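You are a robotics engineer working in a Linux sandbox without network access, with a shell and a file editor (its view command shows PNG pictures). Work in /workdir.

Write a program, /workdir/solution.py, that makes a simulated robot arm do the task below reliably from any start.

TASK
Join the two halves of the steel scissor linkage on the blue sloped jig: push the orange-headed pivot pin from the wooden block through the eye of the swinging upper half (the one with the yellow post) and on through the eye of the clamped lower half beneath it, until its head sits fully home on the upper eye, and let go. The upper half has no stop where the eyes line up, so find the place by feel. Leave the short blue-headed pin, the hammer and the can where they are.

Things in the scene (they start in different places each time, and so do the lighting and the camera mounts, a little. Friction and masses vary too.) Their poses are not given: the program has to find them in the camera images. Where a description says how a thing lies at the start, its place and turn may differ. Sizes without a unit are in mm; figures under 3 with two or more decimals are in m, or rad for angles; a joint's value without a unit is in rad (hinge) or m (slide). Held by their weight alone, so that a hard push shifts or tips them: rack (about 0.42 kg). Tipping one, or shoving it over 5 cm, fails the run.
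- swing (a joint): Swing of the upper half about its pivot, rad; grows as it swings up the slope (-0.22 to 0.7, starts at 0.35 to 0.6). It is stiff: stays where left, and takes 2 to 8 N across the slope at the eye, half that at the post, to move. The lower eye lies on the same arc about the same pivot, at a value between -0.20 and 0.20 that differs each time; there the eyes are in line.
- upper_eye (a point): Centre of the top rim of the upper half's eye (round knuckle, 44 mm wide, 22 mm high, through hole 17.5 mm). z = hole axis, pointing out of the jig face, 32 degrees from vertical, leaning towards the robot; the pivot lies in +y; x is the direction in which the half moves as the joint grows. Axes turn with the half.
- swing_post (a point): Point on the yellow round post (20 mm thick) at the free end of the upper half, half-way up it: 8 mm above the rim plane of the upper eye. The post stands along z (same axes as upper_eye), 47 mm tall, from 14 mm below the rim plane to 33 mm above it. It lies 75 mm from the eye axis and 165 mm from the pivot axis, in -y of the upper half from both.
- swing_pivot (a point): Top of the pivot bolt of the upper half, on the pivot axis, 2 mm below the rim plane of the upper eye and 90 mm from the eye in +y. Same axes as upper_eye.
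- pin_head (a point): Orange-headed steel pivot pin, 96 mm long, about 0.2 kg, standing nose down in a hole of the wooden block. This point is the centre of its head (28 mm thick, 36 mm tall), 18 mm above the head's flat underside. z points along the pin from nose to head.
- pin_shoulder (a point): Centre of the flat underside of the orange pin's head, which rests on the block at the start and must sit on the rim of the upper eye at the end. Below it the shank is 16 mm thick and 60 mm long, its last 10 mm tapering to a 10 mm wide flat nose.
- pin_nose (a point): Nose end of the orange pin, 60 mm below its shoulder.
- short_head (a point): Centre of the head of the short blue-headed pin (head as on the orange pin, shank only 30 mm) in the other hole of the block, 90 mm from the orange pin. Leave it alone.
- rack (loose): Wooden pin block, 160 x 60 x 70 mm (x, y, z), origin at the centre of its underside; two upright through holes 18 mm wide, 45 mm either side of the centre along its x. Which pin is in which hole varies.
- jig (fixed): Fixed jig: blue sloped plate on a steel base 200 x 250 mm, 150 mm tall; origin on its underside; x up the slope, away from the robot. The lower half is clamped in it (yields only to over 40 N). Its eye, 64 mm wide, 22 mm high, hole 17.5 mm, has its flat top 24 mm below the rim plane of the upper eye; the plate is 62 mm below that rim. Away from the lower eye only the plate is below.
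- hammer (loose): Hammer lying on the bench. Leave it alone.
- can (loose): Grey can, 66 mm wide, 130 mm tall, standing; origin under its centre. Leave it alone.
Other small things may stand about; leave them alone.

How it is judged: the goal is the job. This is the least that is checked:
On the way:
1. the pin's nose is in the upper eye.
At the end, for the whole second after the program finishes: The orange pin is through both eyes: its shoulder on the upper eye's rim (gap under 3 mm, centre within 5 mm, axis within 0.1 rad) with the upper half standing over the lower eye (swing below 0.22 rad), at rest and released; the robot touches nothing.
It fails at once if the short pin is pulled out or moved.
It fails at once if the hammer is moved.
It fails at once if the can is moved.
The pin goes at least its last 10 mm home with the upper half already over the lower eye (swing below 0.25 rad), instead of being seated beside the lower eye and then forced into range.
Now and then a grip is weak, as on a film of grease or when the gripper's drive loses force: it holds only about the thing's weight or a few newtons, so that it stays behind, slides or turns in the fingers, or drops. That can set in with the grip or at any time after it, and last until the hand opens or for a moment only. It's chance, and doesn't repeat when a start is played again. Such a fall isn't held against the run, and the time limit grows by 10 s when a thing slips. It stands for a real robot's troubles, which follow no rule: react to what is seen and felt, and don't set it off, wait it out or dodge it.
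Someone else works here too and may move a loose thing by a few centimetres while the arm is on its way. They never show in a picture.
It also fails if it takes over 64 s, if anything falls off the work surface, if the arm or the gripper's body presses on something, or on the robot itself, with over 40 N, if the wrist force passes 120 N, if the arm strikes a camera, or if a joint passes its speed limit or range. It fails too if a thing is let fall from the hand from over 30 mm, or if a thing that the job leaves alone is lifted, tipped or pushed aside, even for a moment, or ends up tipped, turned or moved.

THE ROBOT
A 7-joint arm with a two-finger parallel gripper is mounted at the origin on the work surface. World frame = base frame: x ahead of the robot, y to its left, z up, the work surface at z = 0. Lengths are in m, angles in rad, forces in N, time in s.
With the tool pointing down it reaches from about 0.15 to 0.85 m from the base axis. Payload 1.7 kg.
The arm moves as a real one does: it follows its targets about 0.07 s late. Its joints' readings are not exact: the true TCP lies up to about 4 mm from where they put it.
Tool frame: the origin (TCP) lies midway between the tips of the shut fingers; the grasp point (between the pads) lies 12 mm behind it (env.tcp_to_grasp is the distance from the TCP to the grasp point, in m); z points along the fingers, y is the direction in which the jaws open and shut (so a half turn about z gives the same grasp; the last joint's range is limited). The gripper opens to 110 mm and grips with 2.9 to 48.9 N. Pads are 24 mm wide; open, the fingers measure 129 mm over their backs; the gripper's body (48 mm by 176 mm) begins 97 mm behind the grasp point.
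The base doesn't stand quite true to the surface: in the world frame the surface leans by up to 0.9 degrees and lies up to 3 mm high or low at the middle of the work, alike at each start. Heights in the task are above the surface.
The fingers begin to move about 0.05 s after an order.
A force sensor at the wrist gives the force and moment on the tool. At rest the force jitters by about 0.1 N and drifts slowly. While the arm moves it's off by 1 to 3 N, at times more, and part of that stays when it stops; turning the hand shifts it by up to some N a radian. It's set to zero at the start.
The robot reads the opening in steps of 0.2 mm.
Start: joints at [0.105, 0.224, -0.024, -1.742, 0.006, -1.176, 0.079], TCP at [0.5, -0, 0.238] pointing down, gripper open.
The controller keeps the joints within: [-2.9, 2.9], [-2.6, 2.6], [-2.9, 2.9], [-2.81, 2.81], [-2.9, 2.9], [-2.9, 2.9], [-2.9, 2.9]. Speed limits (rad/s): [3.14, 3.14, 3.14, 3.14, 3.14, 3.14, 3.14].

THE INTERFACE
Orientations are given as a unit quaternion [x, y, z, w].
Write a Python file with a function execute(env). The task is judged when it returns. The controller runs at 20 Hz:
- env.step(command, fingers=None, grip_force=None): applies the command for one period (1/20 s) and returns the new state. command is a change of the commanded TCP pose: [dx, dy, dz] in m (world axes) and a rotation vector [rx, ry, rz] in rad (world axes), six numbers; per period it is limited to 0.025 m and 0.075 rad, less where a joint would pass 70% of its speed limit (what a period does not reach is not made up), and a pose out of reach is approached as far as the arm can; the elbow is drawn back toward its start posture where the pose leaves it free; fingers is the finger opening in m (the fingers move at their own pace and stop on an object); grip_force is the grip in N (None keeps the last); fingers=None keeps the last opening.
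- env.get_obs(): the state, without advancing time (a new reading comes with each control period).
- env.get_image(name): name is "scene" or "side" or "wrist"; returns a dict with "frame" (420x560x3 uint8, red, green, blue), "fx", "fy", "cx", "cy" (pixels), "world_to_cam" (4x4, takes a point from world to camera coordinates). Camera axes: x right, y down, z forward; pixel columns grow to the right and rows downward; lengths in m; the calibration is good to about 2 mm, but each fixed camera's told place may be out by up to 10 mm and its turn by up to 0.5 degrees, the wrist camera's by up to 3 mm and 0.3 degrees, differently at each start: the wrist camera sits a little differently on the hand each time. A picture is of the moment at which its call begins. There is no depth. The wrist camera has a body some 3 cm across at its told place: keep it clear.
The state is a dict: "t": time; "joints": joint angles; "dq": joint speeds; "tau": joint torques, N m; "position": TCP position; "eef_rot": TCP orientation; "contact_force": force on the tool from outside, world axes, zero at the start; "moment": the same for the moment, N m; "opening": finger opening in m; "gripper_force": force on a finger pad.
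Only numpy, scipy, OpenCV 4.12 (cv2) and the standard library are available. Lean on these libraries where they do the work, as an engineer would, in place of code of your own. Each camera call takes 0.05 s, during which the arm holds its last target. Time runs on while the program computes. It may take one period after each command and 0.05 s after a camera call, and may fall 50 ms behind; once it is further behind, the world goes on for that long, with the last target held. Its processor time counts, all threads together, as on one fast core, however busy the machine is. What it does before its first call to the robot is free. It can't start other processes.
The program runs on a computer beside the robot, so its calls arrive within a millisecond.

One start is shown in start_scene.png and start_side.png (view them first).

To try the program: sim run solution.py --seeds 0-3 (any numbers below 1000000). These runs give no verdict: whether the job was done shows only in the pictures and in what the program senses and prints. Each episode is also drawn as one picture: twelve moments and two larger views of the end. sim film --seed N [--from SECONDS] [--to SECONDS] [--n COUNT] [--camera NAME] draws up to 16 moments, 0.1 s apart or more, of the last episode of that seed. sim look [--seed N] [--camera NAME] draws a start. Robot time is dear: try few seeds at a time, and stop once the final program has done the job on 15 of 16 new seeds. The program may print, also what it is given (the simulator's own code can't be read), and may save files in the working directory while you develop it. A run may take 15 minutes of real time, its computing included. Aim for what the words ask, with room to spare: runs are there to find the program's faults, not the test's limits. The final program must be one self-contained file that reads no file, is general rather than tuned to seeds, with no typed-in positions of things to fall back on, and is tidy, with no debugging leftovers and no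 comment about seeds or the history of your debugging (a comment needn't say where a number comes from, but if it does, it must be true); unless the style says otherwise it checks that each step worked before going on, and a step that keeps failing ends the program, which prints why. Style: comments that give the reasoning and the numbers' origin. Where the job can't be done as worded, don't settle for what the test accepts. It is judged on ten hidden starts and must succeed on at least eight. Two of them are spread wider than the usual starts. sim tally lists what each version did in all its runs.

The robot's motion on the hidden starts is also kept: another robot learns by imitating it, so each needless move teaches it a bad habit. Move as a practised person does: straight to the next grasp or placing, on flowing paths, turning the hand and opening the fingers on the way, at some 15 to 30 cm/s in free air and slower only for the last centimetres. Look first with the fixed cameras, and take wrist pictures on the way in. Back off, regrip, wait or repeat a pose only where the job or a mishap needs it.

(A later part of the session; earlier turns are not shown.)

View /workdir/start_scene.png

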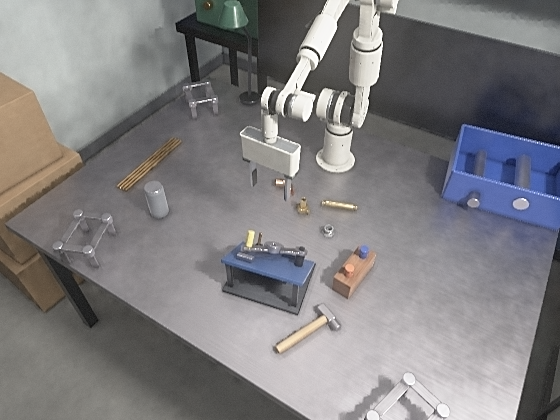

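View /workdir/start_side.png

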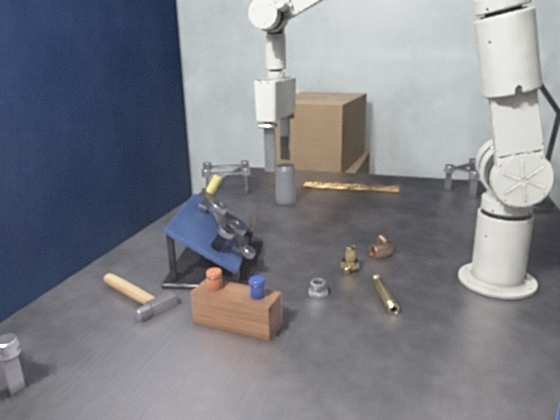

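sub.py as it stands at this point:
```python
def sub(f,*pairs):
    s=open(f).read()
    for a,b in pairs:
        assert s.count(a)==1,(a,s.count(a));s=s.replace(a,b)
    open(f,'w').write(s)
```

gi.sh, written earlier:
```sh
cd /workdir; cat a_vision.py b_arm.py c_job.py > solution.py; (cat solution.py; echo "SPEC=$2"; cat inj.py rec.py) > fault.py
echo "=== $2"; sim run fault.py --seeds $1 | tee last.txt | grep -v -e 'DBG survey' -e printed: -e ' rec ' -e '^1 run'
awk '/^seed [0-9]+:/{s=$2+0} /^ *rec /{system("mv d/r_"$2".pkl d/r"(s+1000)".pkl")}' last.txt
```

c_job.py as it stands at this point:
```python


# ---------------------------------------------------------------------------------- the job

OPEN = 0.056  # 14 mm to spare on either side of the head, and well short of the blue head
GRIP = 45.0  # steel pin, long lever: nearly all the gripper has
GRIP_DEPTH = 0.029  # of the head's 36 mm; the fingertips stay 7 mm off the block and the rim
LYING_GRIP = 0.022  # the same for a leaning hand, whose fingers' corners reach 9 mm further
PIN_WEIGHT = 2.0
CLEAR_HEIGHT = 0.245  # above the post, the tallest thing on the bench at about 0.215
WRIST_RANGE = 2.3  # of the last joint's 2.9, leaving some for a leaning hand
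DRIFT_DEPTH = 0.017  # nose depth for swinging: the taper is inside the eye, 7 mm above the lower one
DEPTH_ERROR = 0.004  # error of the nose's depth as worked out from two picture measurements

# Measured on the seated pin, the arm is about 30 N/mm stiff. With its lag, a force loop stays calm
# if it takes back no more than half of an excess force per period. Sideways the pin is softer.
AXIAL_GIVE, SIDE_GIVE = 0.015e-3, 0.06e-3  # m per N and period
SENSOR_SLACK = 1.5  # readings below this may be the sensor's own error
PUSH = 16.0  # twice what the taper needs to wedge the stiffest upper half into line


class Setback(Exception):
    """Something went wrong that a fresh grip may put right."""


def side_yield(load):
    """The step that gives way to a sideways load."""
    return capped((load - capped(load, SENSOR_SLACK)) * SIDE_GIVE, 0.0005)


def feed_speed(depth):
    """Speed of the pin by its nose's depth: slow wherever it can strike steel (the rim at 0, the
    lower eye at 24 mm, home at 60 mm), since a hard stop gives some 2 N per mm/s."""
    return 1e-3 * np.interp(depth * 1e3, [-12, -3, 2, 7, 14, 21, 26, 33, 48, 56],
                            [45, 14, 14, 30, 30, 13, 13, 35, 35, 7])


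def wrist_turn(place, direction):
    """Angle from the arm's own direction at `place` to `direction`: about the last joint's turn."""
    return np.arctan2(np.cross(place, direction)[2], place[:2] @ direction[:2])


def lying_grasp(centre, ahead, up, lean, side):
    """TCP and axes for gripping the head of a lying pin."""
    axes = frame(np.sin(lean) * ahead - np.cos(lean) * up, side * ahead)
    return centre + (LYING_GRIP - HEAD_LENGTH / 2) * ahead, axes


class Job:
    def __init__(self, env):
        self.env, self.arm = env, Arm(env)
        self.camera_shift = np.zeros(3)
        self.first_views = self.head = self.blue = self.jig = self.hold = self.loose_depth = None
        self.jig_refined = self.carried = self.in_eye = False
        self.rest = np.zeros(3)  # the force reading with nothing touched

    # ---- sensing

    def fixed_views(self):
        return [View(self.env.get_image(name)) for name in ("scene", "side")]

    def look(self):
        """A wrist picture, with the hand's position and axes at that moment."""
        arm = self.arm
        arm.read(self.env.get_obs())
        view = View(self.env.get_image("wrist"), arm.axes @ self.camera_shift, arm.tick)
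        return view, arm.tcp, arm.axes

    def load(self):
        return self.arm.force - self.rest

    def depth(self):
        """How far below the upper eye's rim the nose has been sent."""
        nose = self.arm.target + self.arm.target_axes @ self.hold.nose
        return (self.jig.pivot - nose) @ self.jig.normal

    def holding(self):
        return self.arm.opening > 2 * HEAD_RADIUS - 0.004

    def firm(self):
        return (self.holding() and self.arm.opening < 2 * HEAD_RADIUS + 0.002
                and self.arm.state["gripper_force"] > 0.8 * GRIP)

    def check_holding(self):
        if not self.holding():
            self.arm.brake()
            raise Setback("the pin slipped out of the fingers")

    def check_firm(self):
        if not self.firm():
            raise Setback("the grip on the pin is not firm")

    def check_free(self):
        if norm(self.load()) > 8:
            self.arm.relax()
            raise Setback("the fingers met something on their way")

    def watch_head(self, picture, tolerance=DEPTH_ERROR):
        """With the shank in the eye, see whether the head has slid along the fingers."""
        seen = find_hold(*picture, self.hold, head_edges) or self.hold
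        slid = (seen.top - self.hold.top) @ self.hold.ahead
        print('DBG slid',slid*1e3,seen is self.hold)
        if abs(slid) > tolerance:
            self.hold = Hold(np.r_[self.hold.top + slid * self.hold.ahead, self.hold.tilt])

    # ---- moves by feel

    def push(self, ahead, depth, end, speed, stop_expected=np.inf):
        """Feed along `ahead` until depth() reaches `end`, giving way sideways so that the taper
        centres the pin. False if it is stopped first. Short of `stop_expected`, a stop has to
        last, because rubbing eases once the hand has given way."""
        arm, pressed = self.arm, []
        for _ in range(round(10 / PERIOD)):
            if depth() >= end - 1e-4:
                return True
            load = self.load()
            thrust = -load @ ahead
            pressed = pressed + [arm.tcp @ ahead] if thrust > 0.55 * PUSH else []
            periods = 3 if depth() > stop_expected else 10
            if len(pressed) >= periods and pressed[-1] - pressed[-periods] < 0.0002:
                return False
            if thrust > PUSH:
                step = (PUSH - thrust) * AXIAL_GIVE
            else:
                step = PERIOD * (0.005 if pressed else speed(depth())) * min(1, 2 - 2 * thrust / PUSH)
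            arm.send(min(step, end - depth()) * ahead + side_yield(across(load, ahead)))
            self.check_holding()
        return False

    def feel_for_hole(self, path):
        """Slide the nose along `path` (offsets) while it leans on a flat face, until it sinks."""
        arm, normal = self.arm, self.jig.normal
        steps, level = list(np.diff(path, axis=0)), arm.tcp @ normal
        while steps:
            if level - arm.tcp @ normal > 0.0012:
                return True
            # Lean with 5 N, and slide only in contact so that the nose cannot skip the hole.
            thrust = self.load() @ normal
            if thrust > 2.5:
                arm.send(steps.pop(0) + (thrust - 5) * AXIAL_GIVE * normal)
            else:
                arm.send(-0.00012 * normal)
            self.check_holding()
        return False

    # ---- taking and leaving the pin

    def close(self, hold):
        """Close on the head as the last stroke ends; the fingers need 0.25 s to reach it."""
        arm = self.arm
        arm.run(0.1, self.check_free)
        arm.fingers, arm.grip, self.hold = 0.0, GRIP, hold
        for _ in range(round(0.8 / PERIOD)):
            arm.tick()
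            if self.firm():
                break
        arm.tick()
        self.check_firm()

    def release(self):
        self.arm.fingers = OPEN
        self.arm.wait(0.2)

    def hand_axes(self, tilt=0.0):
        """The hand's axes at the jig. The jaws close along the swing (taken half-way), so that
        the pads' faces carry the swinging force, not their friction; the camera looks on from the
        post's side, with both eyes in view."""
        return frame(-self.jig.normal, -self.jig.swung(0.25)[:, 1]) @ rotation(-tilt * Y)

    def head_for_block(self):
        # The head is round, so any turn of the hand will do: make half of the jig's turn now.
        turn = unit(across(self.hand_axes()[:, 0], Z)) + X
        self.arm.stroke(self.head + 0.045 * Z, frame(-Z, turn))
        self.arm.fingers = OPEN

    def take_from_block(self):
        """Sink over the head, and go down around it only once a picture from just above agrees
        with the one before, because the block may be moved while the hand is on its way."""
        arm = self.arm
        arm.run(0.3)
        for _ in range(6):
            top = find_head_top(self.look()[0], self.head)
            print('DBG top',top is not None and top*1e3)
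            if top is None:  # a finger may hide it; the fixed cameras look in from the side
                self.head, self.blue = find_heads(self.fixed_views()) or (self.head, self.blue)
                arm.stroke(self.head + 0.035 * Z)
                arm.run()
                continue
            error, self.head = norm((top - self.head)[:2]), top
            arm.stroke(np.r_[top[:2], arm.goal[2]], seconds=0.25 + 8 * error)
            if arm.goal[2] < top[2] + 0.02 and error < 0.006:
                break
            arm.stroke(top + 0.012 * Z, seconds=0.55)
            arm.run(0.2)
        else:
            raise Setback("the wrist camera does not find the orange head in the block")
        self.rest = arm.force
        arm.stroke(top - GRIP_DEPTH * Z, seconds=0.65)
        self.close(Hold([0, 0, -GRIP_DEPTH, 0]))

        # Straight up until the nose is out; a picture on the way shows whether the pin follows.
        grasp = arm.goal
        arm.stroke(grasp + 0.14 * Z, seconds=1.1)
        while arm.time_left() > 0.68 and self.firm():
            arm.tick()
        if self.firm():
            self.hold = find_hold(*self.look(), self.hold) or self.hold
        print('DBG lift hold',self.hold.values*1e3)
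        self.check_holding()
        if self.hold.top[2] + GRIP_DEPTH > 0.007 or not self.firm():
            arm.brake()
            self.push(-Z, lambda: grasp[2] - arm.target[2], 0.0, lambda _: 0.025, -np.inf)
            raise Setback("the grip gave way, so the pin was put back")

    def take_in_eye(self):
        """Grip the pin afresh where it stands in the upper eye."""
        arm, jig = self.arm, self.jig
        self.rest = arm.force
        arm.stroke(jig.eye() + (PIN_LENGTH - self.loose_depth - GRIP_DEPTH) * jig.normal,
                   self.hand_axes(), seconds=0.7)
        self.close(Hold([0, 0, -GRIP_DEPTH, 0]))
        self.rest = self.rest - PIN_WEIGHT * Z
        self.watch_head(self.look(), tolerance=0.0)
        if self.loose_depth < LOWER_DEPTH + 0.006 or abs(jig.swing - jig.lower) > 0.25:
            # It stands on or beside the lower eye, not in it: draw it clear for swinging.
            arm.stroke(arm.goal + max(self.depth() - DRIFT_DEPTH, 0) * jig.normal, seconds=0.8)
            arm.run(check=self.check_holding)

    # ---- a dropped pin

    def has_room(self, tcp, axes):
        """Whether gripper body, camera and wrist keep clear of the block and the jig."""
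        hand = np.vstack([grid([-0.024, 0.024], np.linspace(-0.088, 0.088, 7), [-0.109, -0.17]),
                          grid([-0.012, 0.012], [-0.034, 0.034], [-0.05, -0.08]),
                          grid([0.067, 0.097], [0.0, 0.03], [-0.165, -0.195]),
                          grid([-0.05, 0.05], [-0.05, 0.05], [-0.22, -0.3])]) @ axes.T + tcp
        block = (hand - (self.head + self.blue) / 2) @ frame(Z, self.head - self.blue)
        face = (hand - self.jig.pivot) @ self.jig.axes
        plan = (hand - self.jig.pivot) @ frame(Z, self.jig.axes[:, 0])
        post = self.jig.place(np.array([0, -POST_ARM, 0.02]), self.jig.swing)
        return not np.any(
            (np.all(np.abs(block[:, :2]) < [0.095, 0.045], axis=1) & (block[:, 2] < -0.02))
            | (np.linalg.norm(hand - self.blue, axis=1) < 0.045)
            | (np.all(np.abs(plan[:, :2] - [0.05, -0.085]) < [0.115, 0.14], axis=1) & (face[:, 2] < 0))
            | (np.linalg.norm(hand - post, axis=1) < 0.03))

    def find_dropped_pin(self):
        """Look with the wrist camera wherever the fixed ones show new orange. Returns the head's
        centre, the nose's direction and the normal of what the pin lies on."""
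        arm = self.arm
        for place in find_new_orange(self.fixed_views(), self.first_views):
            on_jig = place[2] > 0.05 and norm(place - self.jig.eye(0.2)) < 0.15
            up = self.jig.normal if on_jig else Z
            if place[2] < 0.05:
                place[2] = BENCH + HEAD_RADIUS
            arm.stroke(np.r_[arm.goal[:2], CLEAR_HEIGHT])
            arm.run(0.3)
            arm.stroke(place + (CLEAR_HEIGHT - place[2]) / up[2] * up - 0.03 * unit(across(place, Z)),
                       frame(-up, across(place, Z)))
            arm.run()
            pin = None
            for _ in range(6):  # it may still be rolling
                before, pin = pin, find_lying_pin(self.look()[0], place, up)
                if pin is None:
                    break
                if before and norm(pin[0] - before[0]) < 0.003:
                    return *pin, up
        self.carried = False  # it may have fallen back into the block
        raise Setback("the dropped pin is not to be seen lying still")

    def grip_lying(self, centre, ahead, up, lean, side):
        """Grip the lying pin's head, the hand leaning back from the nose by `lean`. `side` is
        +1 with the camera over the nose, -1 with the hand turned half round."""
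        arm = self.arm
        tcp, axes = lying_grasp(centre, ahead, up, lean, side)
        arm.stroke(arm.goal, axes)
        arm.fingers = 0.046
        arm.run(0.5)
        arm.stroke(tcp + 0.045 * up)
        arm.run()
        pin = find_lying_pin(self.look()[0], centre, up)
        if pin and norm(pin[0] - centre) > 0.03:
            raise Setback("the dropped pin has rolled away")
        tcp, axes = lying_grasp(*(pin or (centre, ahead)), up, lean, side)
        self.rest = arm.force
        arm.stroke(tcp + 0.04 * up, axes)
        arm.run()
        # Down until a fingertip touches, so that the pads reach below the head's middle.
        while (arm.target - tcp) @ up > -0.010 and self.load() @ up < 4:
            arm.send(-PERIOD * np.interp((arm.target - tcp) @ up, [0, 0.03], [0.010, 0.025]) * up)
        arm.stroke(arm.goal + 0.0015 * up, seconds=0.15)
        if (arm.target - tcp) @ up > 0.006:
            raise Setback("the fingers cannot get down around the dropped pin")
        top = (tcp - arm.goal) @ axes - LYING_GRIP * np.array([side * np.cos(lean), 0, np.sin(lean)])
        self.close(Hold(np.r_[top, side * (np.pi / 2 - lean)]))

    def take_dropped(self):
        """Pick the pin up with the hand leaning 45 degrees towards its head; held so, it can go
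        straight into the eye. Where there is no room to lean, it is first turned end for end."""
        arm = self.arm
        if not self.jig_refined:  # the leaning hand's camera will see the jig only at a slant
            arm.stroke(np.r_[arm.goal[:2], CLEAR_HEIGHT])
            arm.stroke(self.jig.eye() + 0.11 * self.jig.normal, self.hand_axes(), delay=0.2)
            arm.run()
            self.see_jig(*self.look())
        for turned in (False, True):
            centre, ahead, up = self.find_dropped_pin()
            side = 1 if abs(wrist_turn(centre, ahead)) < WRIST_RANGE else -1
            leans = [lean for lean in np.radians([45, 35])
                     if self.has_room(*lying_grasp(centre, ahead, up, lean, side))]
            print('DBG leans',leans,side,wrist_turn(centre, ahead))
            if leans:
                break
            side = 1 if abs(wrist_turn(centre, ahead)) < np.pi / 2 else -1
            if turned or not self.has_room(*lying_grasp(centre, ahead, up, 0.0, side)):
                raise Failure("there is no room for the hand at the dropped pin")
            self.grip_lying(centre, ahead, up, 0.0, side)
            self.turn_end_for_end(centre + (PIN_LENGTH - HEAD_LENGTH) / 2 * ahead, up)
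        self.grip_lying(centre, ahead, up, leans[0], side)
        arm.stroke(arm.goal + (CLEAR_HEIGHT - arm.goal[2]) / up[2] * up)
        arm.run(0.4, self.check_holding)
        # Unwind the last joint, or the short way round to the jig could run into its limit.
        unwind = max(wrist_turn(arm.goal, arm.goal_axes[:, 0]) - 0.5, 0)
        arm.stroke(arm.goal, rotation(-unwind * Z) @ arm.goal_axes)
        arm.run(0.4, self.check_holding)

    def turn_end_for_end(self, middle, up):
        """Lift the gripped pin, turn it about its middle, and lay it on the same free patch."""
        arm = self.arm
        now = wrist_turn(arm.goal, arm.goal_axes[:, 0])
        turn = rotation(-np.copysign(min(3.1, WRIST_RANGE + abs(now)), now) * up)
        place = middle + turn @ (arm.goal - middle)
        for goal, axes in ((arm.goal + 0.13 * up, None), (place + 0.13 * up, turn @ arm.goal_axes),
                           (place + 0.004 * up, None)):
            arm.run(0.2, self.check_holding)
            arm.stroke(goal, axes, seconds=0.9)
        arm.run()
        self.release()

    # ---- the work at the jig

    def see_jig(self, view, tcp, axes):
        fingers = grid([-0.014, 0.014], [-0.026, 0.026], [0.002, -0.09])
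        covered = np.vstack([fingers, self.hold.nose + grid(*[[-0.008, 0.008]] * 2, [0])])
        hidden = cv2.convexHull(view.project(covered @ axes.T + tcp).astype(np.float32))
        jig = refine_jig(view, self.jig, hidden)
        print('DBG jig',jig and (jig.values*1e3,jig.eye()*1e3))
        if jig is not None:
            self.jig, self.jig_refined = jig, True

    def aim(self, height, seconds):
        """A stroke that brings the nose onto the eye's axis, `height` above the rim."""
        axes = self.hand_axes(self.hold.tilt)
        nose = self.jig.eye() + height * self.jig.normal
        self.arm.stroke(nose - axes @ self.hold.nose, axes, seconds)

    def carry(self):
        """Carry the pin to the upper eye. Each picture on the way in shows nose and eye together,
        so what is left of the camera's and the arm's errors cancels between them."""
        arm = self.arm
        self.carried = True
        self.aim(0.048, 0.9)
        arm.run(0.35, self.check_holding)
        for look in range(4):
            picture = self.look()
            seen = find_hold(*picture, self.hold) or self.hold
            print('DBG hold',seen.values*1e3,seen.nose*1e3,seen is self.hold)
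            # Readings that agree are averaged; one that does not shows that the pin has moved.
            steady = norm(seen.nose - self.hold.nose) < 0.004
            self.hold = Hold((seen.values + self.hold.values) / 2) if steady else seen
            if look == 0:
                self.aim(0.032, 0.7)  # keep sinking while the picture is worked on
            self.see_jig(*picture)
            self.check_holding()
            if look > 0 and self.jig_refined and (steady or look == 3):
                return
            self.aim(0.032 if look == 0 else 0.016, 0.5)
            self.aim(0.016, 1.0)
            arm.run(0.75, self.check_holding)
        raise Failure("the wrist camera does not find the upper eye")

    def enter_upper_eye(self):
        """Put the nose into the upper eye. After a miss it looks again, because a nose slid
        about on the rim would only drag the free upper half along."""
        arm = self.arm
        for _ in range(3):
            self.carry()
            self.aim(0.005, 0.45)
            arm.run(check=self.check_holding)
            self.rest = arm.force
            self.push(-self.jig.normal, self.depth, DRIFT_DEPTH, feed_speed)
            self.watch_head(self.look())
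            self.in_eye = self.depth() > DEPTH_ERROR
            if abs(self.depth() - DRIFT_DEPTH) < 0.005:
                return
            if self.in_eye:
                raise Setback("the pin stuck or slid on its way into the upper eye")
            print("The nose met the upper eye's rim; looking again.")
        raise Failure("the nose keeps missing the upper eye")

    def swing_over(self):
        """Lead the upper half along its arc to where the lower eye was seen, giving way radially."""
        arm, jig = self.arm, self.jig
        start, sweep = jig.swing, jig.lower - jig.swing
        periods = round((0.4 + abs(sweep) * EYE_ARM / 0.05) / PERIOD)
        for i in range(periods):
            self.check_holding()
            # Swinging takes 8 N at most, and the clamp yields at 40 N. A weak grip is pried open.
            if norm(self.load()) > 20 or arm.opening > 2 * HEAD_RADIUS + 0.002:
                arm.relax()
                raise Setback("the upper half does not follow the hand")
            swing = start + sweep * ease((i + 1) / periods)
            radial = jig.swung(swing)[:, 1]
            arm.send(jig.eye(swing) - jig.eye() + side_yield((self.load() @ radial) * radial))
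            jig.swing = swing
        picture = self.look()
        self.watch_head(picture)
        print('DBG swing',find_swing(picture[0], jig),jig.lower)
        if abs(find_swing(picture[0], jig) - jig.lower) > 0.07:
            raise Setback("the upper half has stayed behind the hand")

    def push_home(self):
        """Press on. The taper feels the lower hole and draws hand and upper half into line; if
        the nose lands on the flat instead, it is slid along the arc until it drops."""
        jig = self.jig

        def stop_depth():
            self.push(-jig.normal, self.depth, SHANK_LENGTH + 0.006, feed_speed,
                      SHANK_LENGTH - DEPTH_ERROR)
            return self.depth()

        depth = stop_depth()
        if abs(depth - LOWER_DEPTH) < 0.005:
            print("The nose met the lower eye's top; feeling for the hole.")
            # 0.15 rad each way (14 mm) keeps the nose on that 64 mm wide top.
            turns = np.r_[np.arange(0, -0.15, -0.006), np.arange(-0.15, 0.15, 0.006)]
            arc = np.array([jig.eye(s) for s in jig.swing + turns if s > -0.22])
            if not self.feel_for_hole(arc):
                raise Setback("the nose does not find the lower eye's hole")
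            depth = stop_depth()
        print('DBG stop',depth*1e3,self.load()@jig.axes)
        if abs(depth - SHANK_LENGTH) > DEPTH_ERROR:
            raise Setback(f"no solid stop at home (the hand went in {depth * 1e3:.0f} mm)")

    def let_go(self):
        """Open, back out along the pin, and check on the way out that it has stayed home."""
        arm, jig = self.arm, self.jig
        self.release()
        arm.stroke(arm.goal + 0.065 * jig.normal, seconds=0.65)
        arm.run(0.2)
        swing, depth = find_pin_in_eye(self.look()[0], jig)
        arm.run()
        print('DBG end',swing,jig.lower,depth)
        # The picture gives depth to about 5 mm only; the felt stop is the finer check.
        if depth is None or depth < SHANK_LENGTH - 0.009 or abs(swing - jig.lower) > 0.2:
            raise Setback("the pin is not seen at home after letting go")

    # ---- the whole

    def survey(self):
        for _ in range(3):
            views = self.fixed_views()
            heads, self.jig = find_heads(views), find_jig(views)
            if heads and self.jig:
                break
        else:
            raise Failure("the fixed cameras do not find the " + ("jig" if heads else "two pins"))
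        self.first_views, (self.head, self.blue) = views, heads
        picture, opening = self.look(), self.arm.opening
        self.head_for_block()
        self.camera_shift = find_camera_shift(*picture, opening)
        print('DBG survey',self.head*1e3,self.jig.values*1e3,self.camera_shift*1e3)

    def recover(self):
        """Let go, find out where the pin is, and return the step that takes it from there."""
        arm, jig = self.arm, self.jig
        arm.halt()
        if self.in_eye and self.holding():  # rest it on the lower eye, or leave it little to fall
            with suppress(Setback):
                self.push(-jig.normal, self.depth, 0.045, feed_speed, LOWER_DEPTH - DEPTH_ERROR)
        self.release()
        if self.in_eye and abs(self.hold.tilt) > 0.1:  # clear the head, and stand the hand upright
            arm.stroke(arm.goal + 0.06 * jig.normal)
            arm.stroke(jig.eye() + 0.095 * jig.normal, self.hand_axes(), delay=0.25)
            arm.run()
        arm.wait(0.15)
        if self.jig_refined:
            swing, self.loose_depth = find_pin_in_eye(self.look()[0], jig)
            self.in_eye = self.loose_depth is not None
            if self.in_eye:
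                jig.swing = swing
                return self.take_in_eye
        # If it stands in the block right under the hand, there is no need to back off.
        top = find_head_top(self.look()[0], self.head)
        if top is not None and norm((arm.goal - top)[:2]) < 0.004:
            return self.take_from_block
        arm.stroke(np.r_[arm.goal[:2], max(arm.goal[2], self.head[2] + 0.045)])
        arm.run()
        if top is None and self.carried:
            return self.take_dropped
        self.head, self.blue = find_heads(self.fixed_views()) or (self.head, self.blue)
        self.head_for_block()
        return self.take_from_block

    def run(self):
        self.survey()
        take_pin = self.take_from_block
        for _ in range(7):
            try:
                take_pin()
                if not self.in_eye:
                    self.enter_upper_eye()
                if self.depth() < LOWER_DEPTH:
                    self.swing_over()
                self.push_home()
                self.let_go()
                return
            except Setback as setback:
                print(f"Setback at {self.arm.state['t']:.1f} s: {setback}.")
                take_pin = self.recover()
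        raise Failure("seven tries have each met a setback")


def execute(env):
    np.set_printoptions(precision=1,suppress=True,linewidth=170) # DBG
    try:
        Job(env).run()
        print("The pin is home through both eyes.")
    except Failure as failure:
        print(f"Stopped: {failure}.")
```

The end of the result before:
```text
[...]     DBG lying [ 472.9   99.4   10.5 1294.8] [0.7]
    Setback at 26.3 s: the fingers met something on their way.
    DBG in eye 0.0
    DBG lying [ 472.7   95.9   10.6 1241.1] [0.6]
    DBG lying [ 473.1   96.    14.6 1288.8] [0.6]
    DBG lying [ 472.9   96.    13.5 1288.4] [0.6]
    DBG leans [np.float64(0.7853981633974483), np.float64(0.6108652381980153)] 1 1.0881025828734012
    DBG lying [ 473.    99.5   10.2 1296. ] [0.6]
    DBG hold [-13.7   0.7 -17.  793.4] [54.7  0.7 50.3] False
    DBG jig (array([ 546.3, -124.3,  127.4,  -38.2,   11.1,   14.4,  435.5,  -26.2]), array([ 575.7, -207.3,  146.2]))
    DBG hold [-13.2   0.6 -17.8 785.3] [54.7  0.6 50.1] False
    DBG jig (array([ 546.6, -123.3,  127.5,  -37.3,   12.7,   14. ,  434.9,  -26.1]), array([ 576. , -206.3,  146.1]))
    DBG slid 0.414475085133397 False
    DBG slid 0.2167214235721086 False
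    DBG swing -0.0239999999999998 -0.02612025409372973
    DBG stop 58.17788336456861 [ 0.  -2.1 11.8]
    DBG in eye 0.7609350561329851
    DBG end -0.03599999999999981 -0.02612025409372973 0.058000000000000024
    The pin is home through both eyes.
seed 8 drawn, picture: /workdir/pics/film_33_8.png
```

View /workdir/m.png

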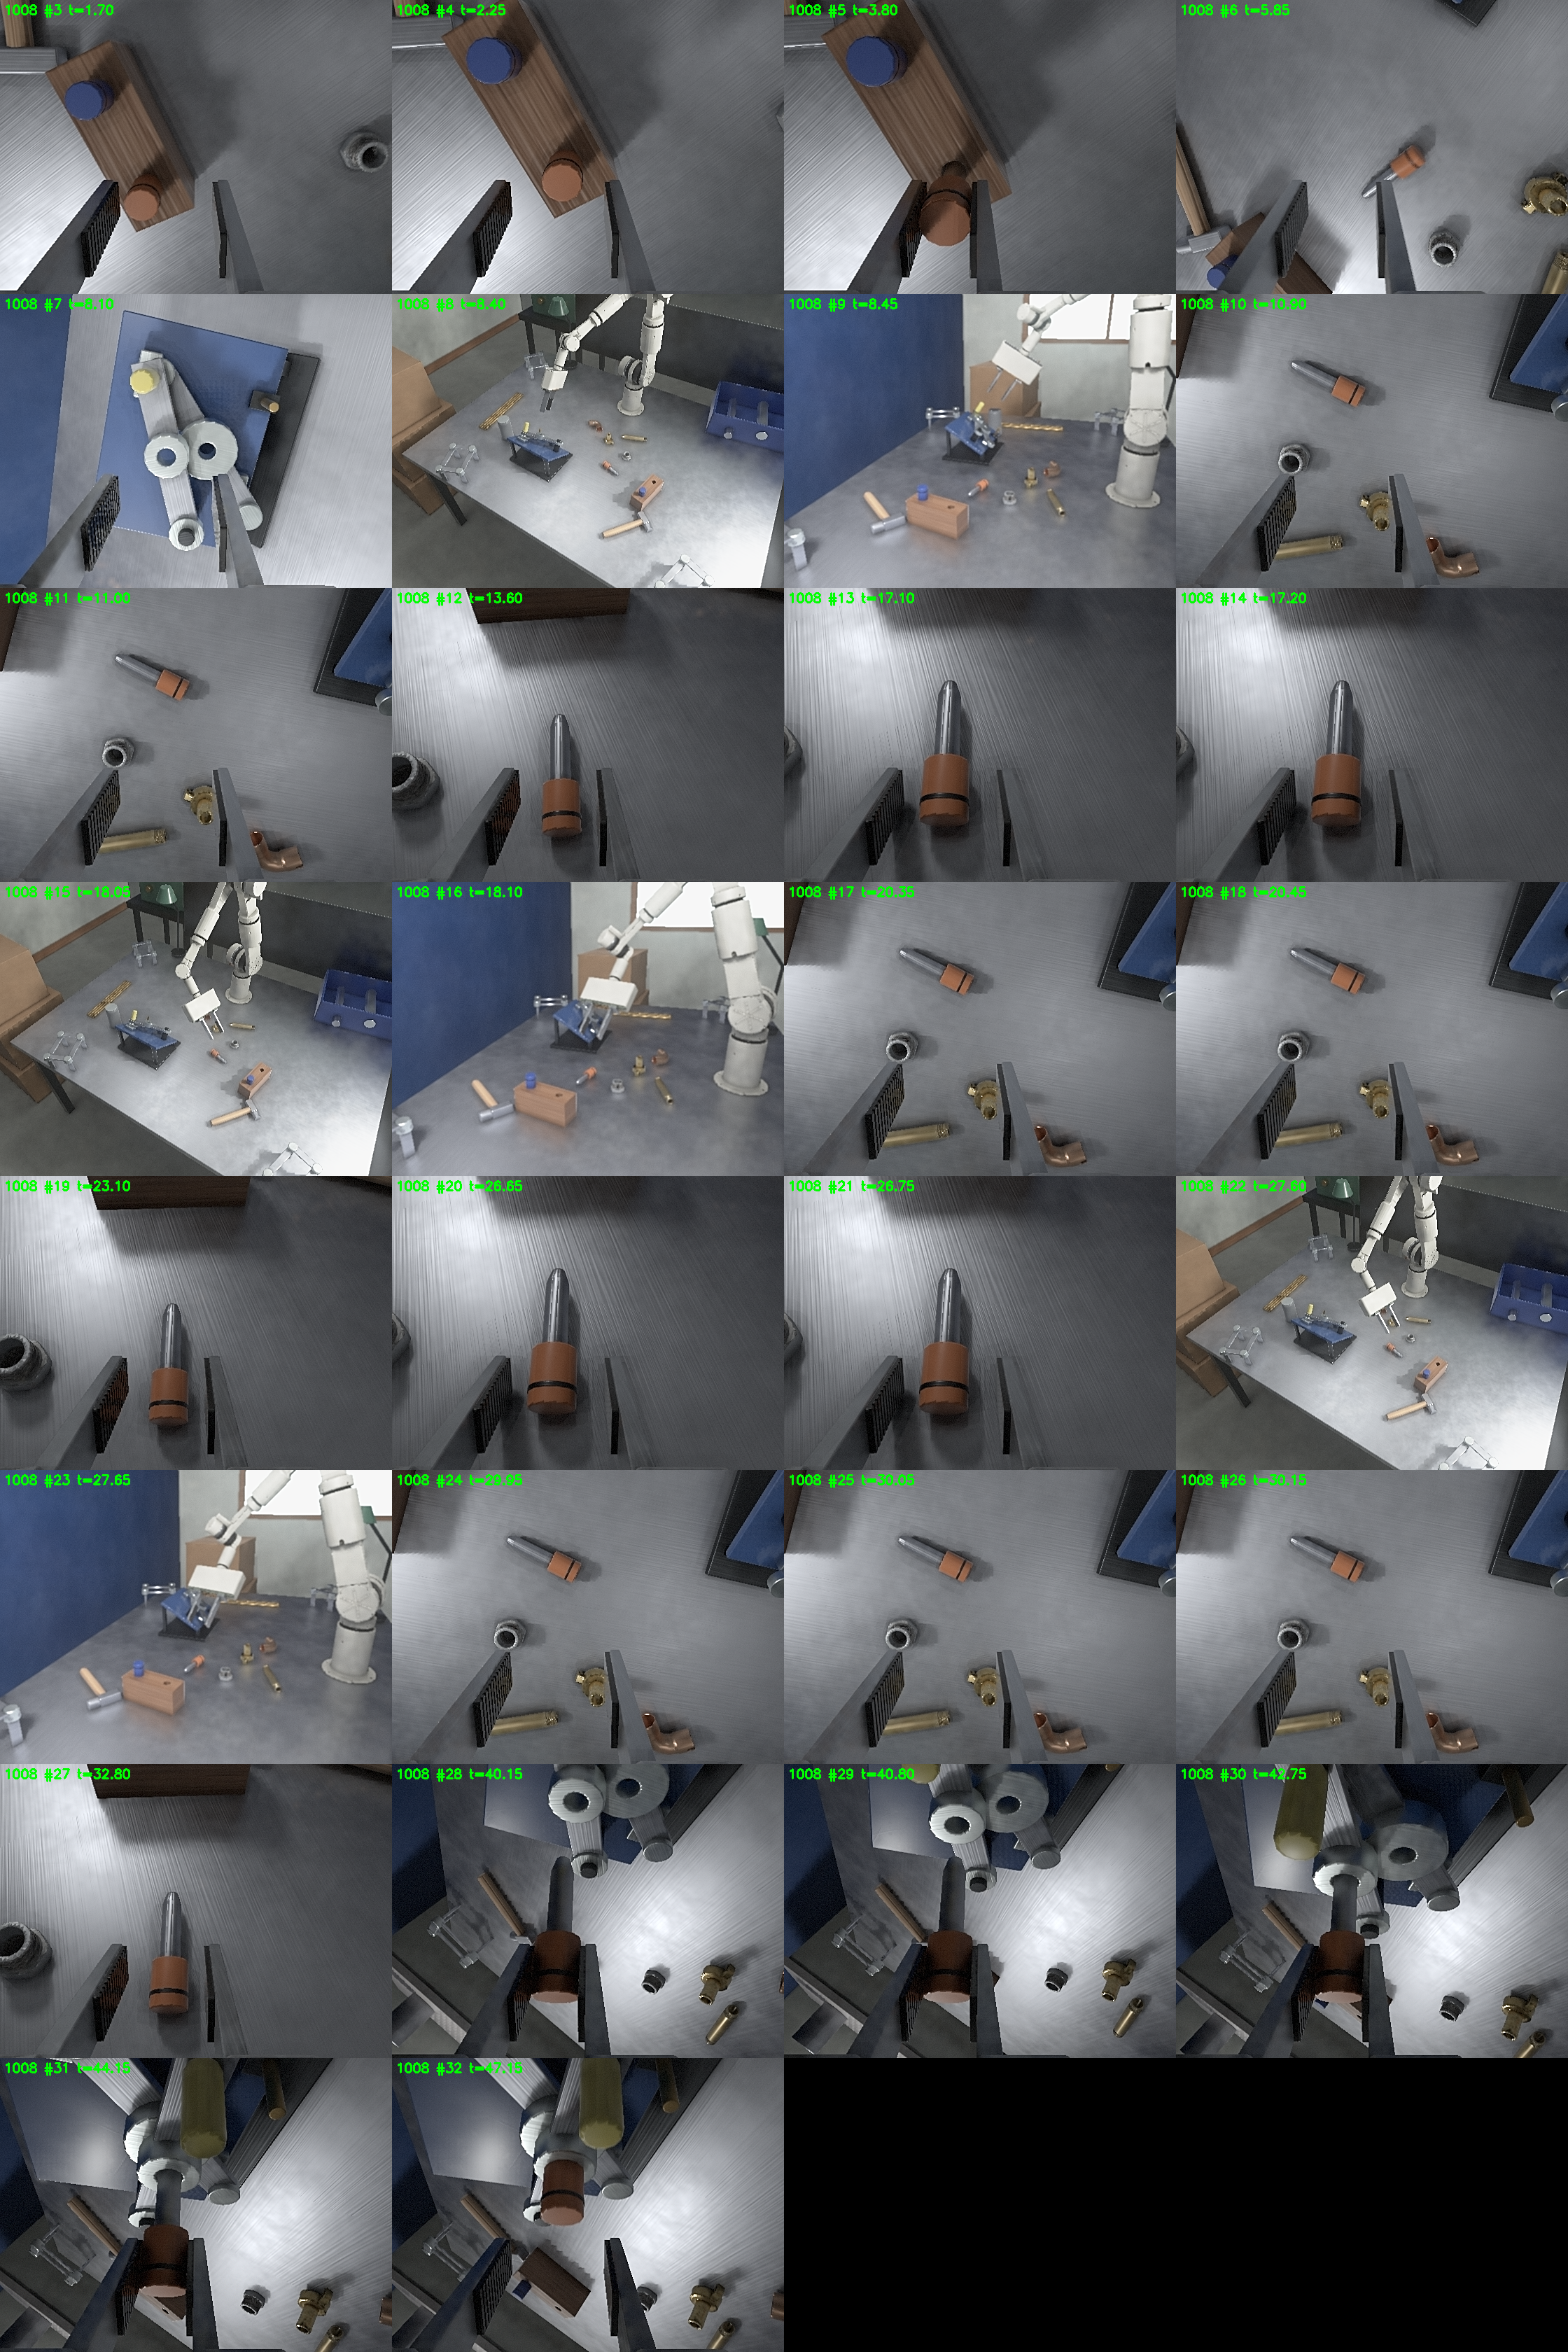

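```bash
cd /workdir; python3 - <<'E'
from sub import sub
s=open('c_job.py').read()
a=s.index("        if not self.jig_refined:  # the leaning");b=s.index("        for turned in")
s=s[:a]+s[b:];open('c_job.py','w').write(s)
sub('c_job.py',("seconds=0.15)\n","seconds=0.15)\n        arm.run()\n"),
("norm(pin[0] - before[0]) < 0.003","norm(across(pin[0] - before[0], up)) < 0.002"))
E
sed -i "s/-e 'DBG survey'/-e 'DBG survey' -e 'DBG top' -e 'DBG lift'/" gi.sh
sh gi.sh 3 "('drop','carry',.8,.3)"; sh gi.sh 0 "('drop','carry',.25,.3)"; sh gi.sh 2 "('drop','carry',1.9,.3)"; sh gi.sh 11 "('drop','carry',1.5,.3)"; sh gi.sh 7 "('weak','carry',.5,30)"
```

```text
=== ('drop','carry',.8,.3)
seed 3: ran (44.47 s, 0.22 s of it while the program computed)
  peaks (forces smoothed over 0.04 s; joint_speed as a share of its limit): {'wrist_N': 9.82, 'joint_speed': 0.58}
    Setback at 5.4 s: the pin slipped out of the fingers.
    DBG lying [ 425.2  102.8   15.6 1304.6] [0.6]
    DBG lying [ 425.   102.9   15.  1302.9] [0.6]
    DBG leans [] 1 1.0652421288184497
    DBG lying [ 425.2  103.5   13.8 1303.9] [0.5]
    DBG lying [ 440.   163.5   11.1 4479.4] [0.6]
    DBG lying [ 440.   163.5   11.  4479.6] [0.6]
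    DBG leans [np.float64(0.7853981633974483), np.float64(0.6108652381980153)] 1 -2.159454951170597
    DBG lying [ 440.7  161.9   13.  4484.6] [0.5]
    DBG hold [-13.   -0.2 -17.4 780.9] [54.6 -0.2 50.8] False
    DBG jig (array([533. ,   3.3, 131.1,  35.2,   7.7,   8.3, 421.8, -80. ]), array([567.2, -77.8, 149.7]))
    DBG hold [-12.8  -0.3 -18.  778.9] [54.7 -0.3 50.3] False
    DBG jig (array([533. ,   4.1, 131.4,  41.8,   4.6,  12.1, 412.7, -87.8]), array([567.3, -77.1, 149.7]))
    DBG slid 1.0274518701145852 False
    DBG slid 0.8464538712858588 False
    DBG swing -0.08399999999999985 -0.08775608413136701
    DBG stop 60.21758202017745 [ 0.7 -1.7 13.3]
    DBG in eye 0.7276263320838832
    DBG end -0.07799999999999985 -0.08775608413136701 0.05900000000000002
    The pin is home through both eyes.
seed 3 drawn, picture: /workdir/pics/film_34_3.png
=== ('drop','carry',.25,.3)
seed 0: ran (8.9 s)
  peaks (forces smoothed over 0.04 s; joint_speed as a share of its limit): {'wrist_N': 4.35, 'joint_speed': 0.32}
    Setback at 4.7 s: the pin slipped out of the fingers.
    DBG lying [556.7 178.9  12.2 815. ] [0.6]
    DBG lying [556.5 178.9  11.3 811.9] [0.6]
    DBG leans [] 1 0.5009187374253309
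    Stopped: there is no room for the hand at the dropped pin.
seed 0 drawn, picture: /workdir/pics/film_35_0.png
=== ('drop','carry',1.9,.3)
seed 2: ran (28.0 s, 0.1 s of it while the program computed)
  peaks (forces smoothed over 0.04 s; joint_speed as a share of its limit): {'wrist_N': 12.18, 'joint_speed': 0.6}
    DBG hold [ -1.3  -0.1 -28.7  -8. ] [-2.  -0.1 67.3] False
    DBG jig (array([ 564.9,   75.8,  131.8, -252.7,    1.2,   -0.8,  406.2, -154.9]), array([573.5, -11.8, 150.5]))
    DBG hold [ -0.8  -0.  -29.5 -13.3] [-2.1 -0.  66.5] False
    DBG jig (array([ 566.3,   76.7,  131.7, -249.4,    5.4,    6.5,  402.6, -160.6]), array([575. , -11. , 149.8]))
    Setback at 6.3 s: the pin slipped out of the fingers.
    DBG in eye 0.0
    DBG lying [ 367.    77.4   12.8 5117.5] [0.6]
    DBG lying [ 367.4   77.4   14.  5120. ] [0.6]
    DBG leans [np.float64(0.7853981633974483), np.float64(0.6108652381980153)] 1 -1.3707288239759514
    DBG lying [ 366.7   76.5   12.7 5081.7] [0.6]
    DBG hold [-12.6  -0.1 -17.2 776.2] [54.6 -0.1 51.3] False
    DBG jig (array([ 566.6,   79.9,  129.2, -245.7,   11.1,   12.6,  406.5, -161.1]), array([576. ,  -7.9, 147. ]))
    DBG hold [-12.7  -0.2 -17.7 777.5] [54.7 -0.2 50.8] False
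    DBG jig (array([ 565.9,   80.8,  129.3, -245.2,    8.6,   12.1,  406.7, -156.7]), array([575.4,  -6.9, 147.3]))
    DBG slid 0.9357709062076182 False
    DBG slid 0.5480127370996087 False
    DBG swing -0.15599999999999992 -0.15673041985166986
    DBG stop 57.7667877926996 [ 1.2 -3.7 12.9]
    DBG in eye 0.7022773363821394
    DBG end -0.16199999999999992 -0.15673041985166986 0.05599999999999999
    The pin is home through both eyes.
seed 2 drawn, picture: /workdir/pics/film_36_2.png
=== ('drop','carry',1.5,.3)
seed 11: ran (29.15 s)
  peaks (forces smoothed over 0.04 s; joint_speed as a share of its limit): {'wrist_N': 15.39, 'joint_speed': 0.46}
    Setback at 6.5 s: the pin slipped out of the fingers.
    DBG lying [ 545.1  153.3   11.1 3947.6] [0.6]
    DBG lying [ 544.9  153.5   10.8 3953.7] [0.6]
    DBG leans [np.float64(0.7853981633974483), np.float64(0.6108652381980153)] -1 -2.6041729785076395
    DBG lying [ 545.6  154.7   11.1 3948.6] [0.6]
    DBG hold [  11.2    0.2  -19.5 -793.6] [-57.2   0.2  47.8] False
    DBG jig None
    DBG hold [  11.1    0.1  -19.4 -793.9] [-57.3   0.1  47.9] False
    DBG jig (array([ 502.9,  -66.2,  132.8, -285.9,    2.8,   -1.4,  489.4,   -8. ]), array([ 514.9, -152.6,  155. ]))
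    DBG slid -0.8725927877936797 False
    DBG slid -0.6293775431860498 False
    DBG swing 2.220446049250313e-16 -0.008040087892293983
    DBG stop 57.73259040198255 [-2.8  7.4 15.5]
    DBG in eye 0.6893789573526001
    DBG end -0.011999999999999789 -0.008040087892293983 0.054999999999999986
    The pin is home through both eyes.
seed 11 drawn, picture: /workdir/pics/film_37_11.png
=== ('weak','carry',.5,30)
seed 7: ran (19.5 s)
  peaks (forces smoothed over 0.04 s; joint_speed as a share of its limit): {'wrist_N': 20.29, 'joint_speed': 0.43}
    DBG hold [ -2.    0.  -20.1 -19.2] [-3.8  0.  75.8] False
    DBG jig (array([ 479.8,   84.9,  131.8, -170.3,    4.5,   -0.6,  503.4, -184.3]), array([502.7,   0.9, 154.5]))
    DBG hold [ -1.9  -0.  -20.2 -24.7] [-4.3 -0.  75.8] False
    DBG jig (array([ 480.4,   85.4,  132.7, -171.5,    6.1,    5.6,  500.1, -183.5]), array([503.1,   1.2, 155. ]))
    DBG slid 0.7158507758964586 False
    Setback at 8.0 s: the upper half does not follow the hand.
    DBG in eye 0.6635767431908632
    DBG slid 20.16732876950502 False
    DBG slid -0.7965506970171697 False
    DBG swing -0.17999999999999994 -0.18350513215514014
    DBG stop 59.36665857814365 [-0.7 -2.1 21.3]
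    DBG in eye 0.7286309883849253
    DBG end -0.18599999999999994 -0.18350513215514014 0.058
    The pin is home through both eyes.
seed 7 drawn, picture: /workdir/pics/film_38_7.png
```

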